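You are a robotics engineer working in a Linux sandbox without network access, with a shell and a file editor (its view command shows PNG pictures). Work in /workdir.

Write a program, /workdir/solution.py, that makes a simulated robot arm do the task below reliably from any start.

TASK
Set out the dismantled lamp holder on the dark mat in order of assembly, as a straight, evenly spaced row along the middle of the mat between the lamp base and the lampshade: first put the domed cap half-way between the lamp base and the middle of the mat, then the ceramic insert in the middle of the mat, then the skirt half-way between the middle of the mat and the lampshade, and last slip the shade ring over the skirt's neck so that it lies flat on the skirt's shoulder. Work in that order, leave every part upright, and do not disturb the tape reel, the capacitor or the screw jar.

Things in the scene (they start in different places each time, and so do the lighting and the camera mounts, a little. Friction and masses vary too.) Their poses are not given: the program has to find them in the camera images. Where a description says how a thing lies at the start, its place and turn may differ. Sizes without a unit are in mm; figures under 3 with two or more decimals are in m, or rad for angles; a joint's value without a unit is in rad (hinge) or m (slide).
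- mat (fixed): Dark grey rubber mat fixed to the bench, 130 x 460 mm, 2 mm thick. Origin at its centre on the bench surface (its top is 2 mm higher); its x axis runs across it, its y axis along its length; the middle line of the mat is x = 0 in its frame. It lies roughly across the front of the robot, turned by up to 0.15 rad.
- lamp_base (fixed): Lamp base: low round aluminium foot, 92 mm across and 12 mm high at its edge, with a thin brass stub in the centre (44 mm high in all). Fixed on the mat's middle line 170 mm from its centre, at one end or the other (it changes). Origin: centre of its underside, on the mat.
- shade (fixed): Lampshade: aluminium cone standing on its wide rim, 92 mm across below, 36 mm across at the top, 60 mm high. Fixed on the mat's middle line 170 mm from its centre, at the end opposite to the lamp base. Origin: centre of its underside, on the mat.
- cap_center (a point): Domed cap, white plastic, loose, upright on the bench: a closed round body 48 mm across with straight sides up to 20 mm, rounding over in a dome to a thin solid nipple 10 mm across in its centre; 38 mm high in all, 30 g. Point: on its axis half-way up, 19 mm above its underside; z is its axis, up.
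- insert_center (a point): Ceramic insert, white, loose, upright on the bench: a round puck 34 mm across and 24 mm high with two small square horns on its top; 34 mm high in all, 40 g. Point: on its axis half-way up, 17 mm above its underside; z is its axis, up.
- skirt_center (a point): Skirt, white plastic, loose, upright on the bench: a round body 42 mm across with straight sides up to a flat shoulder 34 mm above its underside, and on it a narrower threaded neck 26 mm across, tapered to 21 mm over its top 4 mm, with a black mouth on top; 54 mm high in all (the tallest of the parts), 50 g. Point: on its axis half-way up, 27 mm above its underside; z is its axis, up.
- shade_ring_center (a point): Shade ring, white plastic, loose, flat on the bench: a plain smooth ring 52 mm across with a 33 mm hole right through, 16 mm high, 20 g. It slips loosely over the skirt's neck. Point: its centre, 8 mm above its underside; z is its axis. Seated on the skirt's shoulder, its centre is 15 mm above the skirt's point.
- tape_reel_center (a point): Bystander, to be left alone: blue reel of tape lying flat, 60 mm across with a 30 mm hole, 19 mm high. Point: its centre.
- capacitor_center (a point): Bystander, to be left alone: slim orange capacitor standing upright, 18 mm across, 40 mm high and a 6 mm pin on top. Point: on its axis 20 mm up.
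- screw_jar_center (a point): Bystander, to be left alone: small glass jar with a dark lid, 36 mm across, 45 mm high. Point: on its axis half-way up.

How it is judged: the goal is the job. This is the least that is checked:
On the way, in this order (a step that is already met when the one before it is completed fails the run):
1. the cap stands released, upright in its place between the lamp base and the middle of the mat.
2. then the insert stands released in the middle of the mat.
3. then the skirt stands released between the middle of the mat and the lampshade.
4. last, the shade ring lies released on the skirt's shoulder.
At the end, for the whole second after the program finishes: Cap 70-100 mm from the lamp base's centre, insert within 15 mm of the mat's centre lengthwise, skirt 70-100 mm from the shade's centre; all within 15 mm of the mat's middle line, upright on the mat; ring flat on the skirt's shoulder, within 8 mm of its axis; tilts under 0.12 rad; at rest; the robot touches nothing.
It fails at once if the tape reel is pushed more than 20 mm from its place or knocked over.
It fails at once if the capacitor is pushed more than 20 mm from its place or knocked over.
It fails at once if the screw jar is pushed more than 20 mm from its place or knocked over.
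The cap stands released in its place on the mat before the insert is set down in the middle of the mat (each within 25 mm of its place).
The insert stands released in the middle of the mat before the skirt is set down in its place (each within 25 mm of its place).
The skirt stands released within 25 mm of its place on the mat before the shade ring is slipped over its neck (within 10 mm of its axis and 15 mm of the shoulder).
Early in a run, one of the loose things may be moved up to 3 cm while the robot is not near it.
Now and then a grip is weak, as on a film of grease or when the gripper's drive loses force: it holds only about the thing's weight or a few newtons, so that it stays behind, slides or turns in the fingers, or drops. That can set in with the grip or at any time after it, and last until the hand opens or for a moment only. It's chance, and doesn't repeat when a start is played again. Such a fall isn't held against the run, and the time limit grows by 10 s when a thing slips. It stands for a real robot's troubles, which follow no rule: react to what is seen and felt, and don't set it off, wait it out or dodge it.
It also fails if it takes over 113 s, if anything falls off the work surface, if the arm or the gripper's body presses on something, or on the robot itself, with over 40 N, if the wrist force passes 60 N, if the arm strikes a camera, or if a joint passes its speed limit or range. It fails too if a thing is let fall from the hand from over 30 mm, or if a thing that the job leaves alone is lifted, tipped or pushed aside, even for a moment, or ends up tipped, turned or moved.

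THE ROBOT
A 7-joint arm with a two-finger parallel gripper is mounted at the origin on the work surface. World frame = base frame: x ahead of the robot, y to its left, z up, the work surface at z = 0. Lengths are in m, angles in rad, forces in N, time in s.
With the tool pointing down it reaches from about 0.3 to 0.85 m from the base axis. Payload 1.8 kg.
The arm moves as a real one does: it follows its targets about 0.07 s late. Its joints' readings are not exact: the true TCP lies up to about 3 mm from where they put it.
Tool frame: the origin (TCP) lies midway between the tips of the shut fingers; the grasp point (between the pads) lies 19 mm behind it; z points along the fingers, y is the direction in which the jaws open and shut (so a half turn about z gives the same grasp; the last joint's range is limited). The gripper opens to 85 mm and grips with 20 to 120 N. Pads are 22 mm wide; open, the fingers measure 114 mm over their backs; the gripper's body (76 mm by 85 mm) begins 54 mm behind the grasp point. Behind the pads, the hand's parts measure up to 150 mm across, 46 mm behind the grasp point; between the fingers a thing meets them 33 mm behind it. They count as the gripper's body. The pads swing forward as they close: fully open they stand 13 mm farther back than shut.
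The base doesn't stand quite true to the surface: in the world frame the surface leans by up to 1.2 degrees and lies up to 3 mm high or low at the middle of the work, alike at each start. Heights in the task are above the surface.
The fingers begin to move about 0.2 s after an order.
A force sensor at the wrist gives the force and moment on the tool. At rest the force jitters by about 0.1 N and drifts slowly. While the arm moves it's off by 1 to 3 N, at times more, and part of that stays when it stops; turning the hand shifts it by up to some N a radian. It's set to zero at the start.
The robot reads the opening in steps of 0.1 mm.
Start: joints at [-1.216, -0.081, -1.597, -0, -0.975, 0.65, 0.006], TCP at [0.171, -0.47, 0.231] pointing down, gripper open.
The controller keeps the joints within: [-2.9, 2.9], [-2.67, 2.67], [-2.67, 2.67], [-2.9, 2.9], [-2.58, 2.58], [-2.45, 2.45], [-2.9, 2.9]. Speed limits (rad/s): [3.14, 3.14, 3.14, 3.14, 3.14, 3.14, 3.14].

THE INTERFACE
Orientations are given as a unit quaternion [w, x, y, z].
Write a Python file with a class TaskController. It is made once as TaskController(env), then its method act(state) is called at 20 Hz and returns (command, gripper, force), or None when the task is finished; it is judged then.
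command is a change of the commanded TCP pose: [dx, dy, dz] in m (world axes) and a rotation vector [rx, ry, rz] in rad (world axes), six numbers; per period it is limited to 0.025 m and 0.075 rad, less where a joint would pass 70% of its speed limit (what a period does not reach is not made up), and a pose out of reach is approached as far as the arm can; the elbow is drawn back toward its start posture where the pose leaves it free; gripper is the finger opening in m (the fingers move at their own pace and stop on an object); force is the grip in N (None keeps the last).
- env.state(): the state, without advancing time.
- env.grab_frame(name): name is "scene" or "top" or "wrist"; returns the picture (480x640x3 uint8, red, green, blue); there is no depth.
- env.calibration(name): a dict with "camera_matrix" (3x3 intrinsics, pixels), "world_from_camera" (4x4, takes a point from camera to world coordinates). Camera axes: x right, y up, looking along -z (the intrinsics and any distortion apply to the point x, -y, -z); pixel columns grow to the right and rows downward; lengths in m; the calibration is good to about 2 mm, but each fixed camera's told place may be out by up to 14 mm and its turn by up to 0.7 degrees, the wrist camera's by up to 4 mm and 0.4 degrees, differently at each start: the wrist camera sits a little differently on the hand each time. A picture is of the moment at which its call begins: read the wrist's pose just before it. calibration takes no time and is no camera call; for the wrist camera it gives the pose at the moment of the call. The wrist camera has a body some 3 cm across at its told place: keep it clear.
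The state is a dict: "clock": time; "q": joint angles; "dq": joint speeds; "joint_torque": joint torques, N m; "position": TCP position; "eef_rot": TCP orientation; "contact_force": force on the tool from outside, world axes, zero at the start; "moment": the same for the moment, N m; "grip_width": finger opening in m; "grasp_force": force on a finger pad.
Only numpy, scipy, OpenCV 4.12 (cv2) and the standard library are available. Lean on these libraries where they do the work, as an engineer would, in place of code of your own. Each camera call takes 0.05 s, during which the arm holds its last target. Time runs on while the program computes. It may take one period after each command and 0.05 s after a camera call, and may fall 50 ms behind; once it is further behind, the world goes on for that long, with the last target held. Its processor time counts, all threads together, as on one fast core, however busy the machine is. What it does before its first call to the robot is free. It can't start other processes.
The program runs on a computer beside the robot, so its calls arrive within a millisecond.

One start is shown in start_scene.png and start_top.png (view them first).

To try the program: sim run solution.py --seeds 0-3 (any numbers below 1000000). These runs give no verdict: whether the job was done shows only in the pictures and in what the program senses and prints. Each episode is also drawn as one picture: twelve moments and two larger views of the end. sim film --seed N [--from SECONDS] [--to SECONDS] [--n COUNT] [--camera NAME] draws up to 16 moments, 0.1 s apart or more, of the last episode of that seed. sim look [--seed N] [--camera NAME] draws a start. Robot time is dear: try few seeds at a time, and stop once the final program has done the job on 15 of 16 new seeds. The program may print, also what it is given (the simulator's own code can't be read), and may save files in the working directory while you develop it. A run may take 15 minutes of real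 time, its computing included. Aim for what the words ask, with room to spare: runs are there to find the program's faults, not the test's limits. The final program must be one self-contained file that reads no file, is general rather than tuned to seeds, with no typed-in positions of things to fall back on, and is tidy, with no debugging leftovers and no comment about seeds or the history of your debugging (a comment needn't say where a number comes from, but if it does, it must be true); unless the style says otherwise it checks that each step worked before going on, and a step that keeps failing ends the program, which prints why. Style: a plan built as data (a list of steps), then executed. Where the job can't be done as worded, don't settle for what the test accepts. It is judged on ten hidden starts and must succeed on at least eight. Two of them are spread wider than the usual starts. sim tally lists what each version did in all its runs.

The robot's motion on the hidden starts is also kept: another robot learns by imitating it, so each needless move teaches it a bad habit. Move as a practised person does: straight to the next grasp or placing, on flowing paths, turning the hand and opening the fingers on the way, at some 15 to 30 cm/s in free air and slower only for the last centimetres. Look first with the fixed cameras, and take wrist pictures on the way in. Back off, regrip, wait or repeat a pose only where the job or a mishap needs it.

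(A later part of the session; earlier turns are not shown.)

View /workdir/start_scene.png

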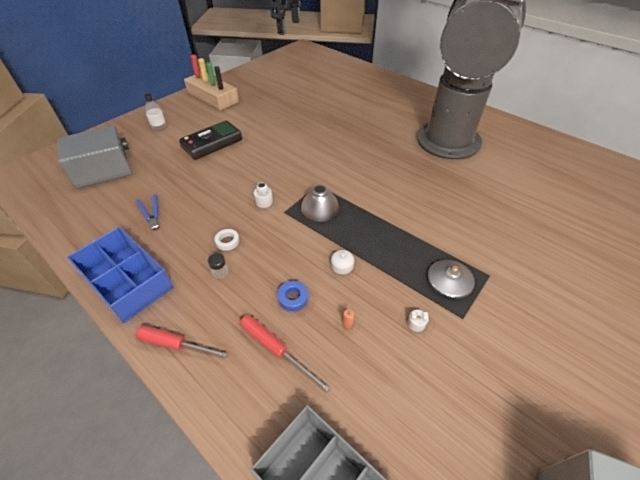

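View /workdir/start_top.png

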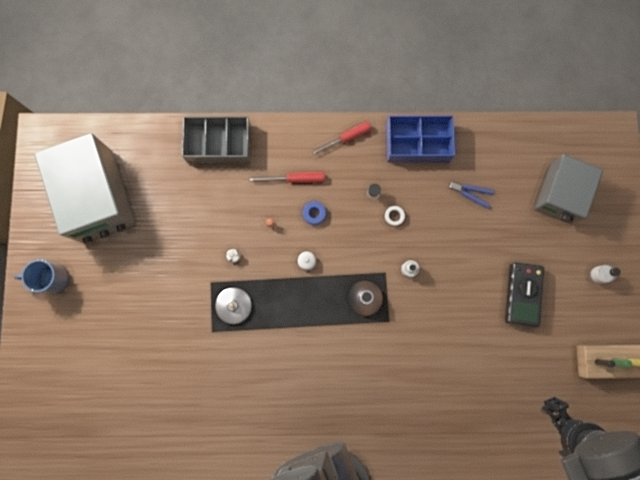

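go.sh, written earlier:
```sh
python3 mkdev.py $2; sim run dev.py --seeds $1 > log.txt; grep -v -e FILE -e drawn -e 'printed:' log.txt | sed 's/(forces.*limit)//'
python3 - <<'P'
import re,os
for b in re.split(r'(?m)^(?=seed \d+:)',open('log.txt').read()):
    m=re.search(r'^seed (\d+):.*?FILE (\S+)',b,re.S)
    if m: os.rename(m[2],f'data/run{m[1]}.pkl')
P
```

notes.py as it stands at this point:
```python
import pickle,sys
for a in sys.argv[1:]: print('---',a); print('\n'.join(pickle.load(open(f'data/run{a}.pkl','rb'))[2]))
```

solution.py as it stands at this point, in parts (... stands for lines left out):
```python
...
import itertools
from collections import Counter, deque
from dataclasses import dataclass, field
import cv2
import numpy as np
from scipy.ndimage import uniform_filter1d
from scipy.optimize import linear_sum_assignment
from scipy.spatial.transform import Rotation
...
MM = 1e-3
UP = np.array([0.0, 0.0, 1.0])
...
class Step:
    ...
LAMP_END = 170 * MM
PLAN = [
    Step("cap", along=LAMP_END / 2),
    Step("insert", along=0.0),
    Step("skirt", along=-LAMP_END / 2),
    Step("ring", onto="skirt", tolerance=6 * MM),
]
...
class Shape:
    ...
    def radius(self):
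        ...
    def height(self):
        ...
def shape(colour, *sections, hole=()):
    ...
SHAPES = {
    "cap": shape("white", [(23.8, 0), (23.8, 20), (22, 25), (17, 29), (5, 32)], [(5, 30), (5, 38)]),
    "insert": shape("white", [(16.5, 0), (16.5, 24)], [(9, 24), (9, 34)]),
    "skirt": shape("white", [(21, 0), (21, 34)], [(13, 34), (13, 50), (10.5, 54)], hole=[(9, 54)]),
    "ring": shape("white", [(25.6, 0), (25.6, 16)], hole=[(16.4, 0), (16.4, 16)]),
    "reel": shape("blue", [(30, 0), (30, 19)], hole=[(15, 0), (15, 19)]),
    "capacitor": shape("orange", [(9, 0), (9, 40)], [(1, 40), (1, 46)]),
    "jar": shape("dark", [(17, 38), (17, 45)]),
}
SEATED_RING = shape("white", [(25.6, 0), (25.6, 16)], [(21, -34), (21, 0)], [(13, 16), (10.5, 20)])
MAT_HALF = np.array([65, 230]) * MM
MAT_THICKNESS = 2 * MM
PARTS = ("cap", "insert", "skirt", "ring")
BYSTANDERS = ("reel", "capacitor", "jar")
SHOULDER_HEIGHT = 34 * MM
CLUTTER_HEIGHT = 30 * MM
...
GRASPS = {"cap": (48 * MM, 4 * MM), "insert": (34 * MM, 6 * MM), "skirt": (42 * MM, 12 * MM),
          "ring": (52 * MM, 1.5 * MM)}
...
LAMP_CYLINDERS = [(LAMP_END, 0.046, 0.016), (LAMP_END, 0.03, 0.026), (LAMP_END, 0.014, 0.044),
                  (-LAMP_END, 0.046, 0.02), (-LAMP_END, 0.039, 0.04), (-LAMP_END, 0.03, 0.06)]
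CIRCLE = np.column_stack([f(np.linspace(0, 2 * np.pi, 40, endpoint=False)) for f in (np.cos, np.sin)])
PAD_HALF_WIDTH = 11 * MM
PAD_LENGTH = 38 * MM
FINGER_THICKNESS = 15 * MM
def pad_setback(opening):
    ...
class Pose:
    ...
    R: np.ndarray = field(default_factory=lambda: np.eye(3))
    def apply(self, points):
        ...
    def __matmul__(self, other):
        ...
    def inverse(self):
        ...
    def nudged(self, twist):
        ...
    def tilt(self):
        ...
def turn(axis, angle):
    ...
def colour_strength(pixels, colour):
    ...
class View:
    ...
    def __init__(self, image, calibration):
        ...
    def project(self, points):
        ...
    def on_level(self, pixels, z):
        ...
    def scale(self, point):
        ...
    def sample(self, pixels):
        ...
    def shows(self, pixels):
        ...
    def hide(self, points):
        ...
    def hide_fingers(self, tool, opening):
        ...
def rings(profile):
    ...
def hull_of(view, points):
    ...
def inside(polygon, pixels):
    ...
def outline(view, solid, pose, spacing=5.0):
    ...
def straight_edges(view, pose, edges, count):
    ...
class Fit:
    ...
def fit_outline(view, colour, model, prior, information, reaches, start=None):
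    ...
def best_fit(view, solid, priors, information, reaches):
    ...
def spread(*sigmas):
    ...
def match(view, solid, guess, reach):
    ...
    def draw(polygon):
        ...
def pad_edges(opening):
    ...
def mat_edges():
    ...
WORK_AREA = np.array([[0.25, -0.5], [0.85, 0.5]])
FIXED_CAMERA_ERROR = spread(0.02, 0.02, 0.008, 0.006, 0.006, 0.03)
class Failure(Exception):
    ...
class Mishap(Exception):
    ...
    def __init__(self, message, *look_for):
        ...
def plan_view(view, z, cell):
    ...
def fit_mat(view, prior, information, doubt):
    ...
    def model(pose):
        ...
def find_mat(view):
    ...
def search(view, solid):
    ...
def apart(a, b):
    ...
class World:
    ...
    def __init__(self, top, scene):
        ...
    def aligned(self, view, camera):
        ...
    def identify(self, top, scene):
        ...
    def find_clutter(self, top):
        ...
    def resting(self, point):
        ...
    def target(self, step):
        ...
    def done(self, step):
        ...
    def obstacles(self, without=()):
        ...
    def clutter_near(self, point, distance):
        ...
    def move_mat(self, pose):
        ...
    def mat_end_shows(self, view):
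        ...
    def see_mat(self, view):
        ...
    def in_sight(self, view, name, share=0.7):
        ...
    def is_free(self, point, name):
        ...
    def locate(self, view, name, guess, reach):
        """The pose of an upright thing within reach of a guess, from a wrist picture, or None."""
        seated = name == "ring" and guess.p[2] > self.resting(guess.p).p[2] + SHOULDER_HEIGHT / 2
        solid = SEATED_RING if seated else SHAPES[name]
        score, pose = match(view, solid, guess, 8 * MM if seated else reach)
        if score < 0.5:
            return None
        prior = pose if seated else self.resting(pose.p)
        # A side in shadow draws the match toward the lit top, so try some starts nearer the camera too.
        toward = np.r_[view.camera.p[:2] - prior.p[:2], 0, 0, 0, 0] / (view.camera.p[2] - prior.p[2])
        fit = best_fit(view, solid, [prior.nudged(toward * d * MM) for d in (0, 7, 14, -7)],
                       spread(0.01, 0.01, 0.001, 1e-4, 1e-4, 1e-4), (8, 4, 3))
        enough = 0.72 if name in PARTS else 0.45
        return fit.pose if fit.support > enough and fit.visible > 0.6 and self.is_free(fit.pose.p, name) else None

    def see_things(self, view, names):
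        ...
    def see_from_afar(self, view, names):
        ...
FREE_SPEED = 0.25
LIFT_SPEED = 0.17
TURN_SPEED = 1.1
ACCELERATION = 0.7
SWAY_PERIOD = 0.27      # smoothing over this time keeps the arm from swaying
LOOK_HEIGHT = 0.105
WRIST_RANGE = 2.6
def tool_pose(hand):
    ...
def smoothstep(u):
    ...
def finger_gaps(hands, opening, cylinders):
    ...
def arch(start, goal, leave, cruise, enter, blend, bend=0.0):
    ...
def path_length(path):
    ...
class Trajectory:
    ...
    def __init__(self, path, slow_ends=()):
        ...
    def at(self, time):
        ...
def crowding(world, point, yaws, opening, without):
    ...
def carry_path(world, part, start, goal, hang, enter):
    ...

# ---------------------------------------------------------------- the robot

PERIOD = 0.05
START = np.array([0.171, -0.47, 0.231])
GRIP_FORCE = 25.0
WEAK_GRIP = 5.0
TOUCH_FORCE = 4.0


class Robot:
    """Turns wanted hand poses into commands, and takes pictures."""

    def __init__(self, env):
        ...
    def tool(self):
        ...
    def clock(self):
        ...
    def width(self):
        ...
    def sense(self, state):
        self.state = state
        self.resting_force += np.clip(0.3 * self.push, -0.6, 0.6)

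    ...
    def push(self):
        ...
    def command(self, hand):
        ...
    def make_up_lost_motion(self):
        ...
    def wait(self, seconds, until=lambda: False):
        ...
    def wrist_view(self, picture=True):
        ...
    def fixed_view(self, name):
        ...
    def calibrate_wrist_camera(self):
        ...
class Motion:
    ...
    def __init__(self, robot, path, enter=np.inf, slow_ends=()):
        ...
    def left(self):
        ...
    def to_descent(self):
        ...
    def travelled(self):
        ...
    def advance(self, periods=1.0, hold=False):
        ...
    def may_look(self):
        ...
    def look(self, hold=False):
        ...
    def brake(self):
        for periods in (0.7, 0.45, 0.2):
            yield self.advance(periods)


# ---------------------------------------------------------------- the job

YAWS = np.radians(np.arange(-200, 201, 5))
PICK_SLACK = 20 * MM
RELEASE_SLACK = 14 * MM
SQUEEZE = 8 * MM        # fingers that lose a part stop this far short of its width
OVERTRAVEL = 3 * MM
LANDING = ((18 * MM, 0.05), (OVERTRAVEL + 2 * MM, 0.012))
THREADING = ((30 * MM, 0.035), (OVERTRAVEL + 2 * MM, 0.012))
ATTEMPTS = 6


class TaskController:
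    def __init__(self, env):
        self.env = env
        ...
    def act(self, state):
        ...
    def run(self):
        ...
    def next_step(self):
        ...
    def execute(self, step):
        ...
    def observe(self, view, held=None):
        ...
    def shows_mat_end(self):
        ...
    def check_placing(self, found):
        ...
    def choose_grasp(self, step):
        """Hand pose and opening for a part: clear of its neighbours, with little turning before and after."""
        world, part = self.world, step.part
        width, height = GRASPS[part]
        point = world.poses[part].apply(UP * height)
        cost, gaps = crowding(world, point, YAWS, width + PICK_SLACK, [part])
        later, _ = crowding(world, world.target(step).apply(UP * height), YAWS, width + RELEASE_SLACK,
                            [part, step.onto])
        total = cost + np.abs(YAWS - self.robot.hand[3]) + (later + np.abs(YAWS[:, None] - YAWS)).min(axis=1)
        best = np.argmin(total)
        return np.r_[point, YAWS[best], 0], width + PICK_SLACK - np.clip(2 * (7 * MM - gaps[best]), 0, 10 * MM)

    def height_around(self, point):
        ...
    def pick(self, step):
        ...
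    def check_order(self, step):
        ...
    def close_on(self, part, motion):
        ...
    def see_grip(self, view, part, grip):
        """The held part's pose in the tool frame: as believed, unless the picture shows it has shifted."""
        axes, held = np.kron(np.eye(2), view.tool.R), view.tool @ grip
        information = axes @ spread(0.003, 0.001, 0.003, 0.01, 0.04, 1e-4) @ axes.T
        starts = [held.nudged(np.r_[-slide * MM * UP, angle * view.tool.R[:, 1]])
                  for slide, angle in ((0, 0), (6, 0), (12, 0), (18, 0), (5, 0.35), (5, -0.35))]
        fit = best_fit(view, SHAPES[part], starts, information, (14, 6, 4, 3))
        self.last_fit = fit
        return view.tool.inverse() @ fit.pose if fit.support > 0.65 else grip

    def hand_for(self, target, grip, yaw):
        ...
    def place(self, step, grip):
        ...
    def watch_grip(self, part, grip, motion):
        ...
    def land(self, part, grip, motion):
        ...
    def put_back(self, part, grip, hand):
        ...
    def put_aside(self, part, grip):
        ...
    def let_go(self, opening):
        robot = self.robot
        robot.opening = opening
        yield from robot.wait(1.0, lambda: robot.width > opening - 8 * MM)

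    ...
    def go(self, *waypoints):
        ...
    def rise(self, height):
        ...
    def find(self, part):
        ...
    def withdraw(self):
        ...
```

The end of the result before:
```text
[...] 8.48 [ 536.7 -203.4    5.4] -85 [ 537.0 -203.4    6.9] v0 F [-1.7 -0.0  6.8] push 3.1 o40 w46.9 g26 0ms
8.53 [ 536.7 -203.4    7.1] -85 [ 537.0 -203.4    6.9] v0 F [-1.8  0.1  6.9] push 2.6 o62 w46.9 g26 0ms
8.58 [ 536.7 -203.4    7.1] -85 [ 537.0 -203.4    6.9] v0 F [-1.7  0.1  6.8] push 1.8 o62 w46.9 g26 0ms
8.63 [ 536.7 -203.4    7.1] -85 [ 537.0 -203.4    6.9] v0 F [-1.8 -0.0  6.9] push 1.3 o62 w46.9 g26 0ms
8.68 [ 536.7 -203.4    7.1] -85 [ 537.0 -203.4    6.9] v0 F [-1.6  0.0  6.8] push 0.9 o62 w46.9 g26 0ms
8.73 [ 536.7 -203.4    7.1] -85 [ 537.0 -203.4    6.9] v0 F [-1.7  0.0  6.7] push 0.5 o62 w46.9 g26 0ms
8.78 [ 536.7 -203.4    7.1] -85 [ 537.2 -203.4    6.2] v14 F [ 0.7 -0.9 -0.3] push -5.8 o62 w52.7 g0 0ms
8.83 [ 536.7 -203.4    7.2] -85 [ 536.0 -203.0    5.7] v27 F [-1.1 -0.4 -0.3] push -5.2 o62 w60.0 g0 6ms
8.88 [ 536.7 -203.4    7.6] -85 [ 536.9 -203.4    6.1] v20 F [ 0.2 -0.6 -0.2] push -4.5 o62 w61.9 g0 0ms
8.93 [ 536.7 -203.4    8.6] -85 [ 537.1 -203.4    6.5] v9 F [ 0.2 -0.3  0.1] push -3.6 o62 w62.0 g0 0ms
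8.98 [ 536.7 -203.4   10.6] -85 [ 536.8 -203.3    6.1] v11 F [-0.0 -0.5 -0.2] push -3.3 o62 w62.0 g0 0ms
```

```bash
cd /workdir; cat > ed.py <<'E'
s=open('solution.py').read()
def rep(a,b):
    global s
    assert s.count(a)>=1,a
    s=s.replace(a,b)
def between(a,b,new):
    global s
    i=s.index(a); j=s.index(b,i) if b else len(s)
    s=s[:i]+new+s[j:]
def save(): open('solution.py','w').write(s)
E
python3 - <<'E'
exec(open('ed.py').read())
rep('RELEASE_SLACK = 14 * MM\n',''); rep('RELEASE_SLACK','SLACK'); rep('PICK_SLACK = 20 * MM','SLACK = 20 * MM         # the fingers open this much wider than a part'); rep('PICK_SLACK','SLACK')
rep('OVERTRAVEL = 3 * MM','OVERTRAVEL = 4 * MM')
rep('((18 * MM, 0.05), (OVERTRAVEL + 2 * MM, 0.012))','((16 * MM, 0.05), (OVERTRAVEL + MM, 0.016))')
rep('((30 * MM, 0.035), (OVERTRAVEL + 2 * MM, 0.012))','((30 * MM, 0.04), (OVERTRAVEL + MM, 0.016))')
rep('np.clip(0.3 * self.push, -0.6, 0.6)','np.clip(0.25 * self.push, -0.6, 0.2)')
rep('TOUCH_FORCE = 4.0','TOUCH_FORCE = 3.5')
rep('spread(0.01, 0.01, 0.001, 1e-4, 1e-4, 1e-4)','spread(0.01, 0.01, 6e-4, 1e-4, 1e-4, 1e-4)')
rep('spread(0.003, 0.001, 0.003, 0.01, 0.04, 1e-4)','spread(0.003, 0.001, 0.0015, 0.01, 0.04, 1e-4)')
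rep('((0, 0), (6, 0), (12, 0), (18, 0), (5, 0.35), (5, -0.35))','((0, 0), (5, 0), (10, 0), (16, 0), (5, 0.35), (5, -0.35))')
rep('robot.width > opening - 8 * MM','robot.width > opening - 15 * MM')
save()
E
cat > weak.py <<'E'
import pickle,sys,numpy as np
for a in sys.argv[1:]:
    log,fr,notes=pickle.load(open(f'data/run{a}.pkl','rb')); held=False; out=[]; cur=None
    for st,h,o,push,t,off in log:
        g=st['grasp_force']; closed=o<st['grip_width']+0.0005 and o<0.045
        if closed and g>20 and not held: held=True
        if not closed: held=False
        if held and g<18:
            if cur is None: cur=[st['clock'],st['position'][2],[]]; out.append(cur)
            cur[2].append(g)
        else: cur=None
    print(a,'maxcpu %.0f'%(1e3*max(l[4] for l in log[1:])),*[f"[t{c[0]:.2f} z{c[1]*1e3:.0f} n{len(c[2])} g{np.median(c[2]):.1f}]" for c in out],'|',*[n for n in notes if 'grip' in n and float(n.split()[-1])<0.66])
E
bash go.sh 4-15; python3 weak.py $(seq 0 15)
```

```text
seed 4: ran (25.57 s, 0.17 s of it while the program computed)
  peaks : {'wrist_N': 9.39, 'joint_speed': 0.4}
    done: the row is laid out and the ring is seated
    END cap[ 1.4 84.6 -0.8] insert[ 1.1 -0.8 -0. ] skirt[  0.7 -84.7  -0.2] ring[  0.8 -87.4  33.7]
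seed 5: ran (24.97 s, 0.22 s of it while the program computed)
  peaks : {'wrist_N': 11.39, 'joint_speed': 0.26}
    done: the row is laid out and the ring is seated
    END cap[-2.2 87.4 -0.3] insert[-0.5  1.5  0.2] skirt[ -0.7 -82.8   0.2] ring[ -1.9 -81.9  34.1]
seed 6: ran (24.16 s, 0.21 s of it while the program computed)
  peaks : {'wrist_N': 9.04, 'joint_speed': 0.26}
    done: the row is laid out and the ring is seated
    END cap[-1.6 85.9  0.3] insert[-1.8  0.9  0.1] skirt[ -1.1 -84.5   0.1] ring[ -2.6 -83.5  34. ]
seed 7: ran (28.51 s, 0.21 s of it while the program computed)
  peaks : {'wrist_N': 9.73, 'joint_speed': 0.35}
    done: the row is laid out and the ring is seated
    END cap[ 1.5 87.  -1.1] insert[ 0.4  1.6 -0.1] skirt[  0.1 -84.9   0.3] ring[  0.7 -85.4  34.1]
seed 8: ran (28.74 s, 0.19 s of it while the program computed)
  peaks : {'wrist_N': 15.88, 'joint_speed': 0.26}
    done: the row is laid out and the ring is seated
    END cap[-0.1 83.  -0.3] insert[ 0.7  0.4 -0. ] skirt[  0.2 -84.7   0.3] ring[  0.8 -86.2  34.1]
seed 9: ran (27.5 s, 0.3 s of it while the program computed)
  peaks : {'wrist_N': 11.73, 'joint_speed': 0.28}
    done: the row is laid out and the ring is seated
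    END cap[ 0.8 83.8  0.2] insert[-1.  -0.1 -0. ] skirt[  0.5 -86.3   0.5] ring[  0.9 -89.3  34.3]
seed 10: ran (26.58 s, 0.18 s of it while the program computed)
  peaks : {'wrist_N': 14.93, 'joint_speed': 0.25}
    done: the row is laid out and the ring is seated
    END cap[ 1.4 86.1 -0.6] insert[0.6 1.3 0. ] skirt[  0.  -85.7   0.2] ring[  1.2 -86.7  34.2]
seed 11: ran (28.46 s, 0.21 s of it while the program computed)
  peaks : {'wrist_N': 12.49, 'joint_speed': 0.25}
    20.2 s: the ring is not where it was expected
    done: the row is laid out and the ring is seated
    END cap[-1.1 87.7 -0.1] insert[-0.5  0.6 -0.1] skirt[ -3.2 -86.    1.3] ring[ -2.7 -87.1  33.6]
seed 12: ran (26.34 s, 0.24 s of it while the program computed)
  peaks : {'wrist_N': 19.52, 'joint_speed': 0.29}
    done: the row is laid out and the ring is seated
    END cap[ 0.5 84.4 -0.7] insert[ 1.2  0.8 -0. ] skirt[  0.3 -84.    0.4] ring[  2.1 -84.9  34.4]
seed 13: ran (23.6 s, 0.2 s of it while the program computed)
  peaks : {'wrist_N': 15.29, 'joint_speed': 0.27}
    done: the row is laid out and the ring is seated
    END cap[-2.8 88.  -0.6] insert[-0.8  0.9  0.2] skirt[  0.1 -85.    0.6] ring[ -0.8 -84.1  34.4]
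seed 14: ran (29.37 s, 0.23 s of it while the program computed)
  peaks : {'wrist_N': 9.49, 'joint_speed': 0.24}
    done: the row is laid out and the ring is seated
    END cap[-1.1 85.3 -0.3] insert[-0.5 -0.9  0.2] skirt[ -1.  -84.3  -0.2] ring[ -1.9 -82.3  33.6]
seed 15: ran (27.77 s, 0.23 s of it while the program computed)
  peaks : {'wrist_N': 10.42, 'joint_speed': 0.28}
    done: the row is laid out and the ring is seated
    END cap[ 2.2 89.3  0.8] insert[-3.6  5.6 -0. ] skirt[  1.7 -79.2   0.8] ring[  2.6 -80.7  34.7]
12 run
0 maxcpu 36 [t20.81 z65 n1 g14.7] [t20.91 z76 n3 g1.7] | 11.61 grip insert [1.2 0.  7.8] -> (array([1.2, 0. , 7.8]), 'tilt 0.01') sup 0.53
1 maxcpu 35 [t17.18 z14 n11 g2.8] |
2 maxcpu 40 [t11.88 z6 n45 g13.1] |
3 maxcpu 57 | 10.64 grip insert [0.4 0.  6.7] -> (array([0.4, 0. , 6.7]), 'tilt 0.01') sup 0.51
4 maxcpu 68 | 11.07 grip insert [1. 0. 7.] -> (array([1., 0., 7.]), 'tilt 0.01') sup 0.46
5 maxcpu 51 |
6 maxcpu 58 |  4.71 grip cap [-1.2  0.   5.7] -> (array([-1.2,  0. ,  5.7]), 'tilt 0.01') sup 0.65 10.11 grip insert [-0.3  0.   7.1] -> (array([-0.3,  0. ,  7.1]), 'tilt 0.01') sup 0.59
7 maxcpu 57 |
8 maxcpu 44 [t5.84 z8 n42 g16.7] |
9 maxcpu 59 | 11.80 grip insert [0.1 0.  7. ] -> (array([0.1, 0. , 7. ]), 'tilt 0.01') sup 0.46
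10 maxcpu 59 | 12.13 grip insert [-1.4  0.   7.7] -> (array([-1.4,  0. ,  7.7]), 'tilt 0.01') sup 0.62
11 maxcpu 51 | 11.01 grip insert [0.4 0.  7.4] -> (array([0.4, 0. , 7.4]), 'tilt 0.01') sup 0.50
12 maxcpu 59 [t4.44 z5 n60 g7.8] |
13 maxcpu 52 | 10.25 grip insert [-0.3  0.   6.6] -> (array([-0.3,  0. ,  6.6]), 'tilt 0.01') sup 0.50
14 maxcpu 50 | 11.07 grip insert [1.9 0.  7.7] -> (array([1.9, 0. , 7.7]), 'tilt 0.01') sup 0.55
15 maxcpu 55 | 12.82 grip insert [0.3 0.  6.1] -> (array([0.3, 0. , 6.1]), 'tilt 0.01') sup 0.57
```

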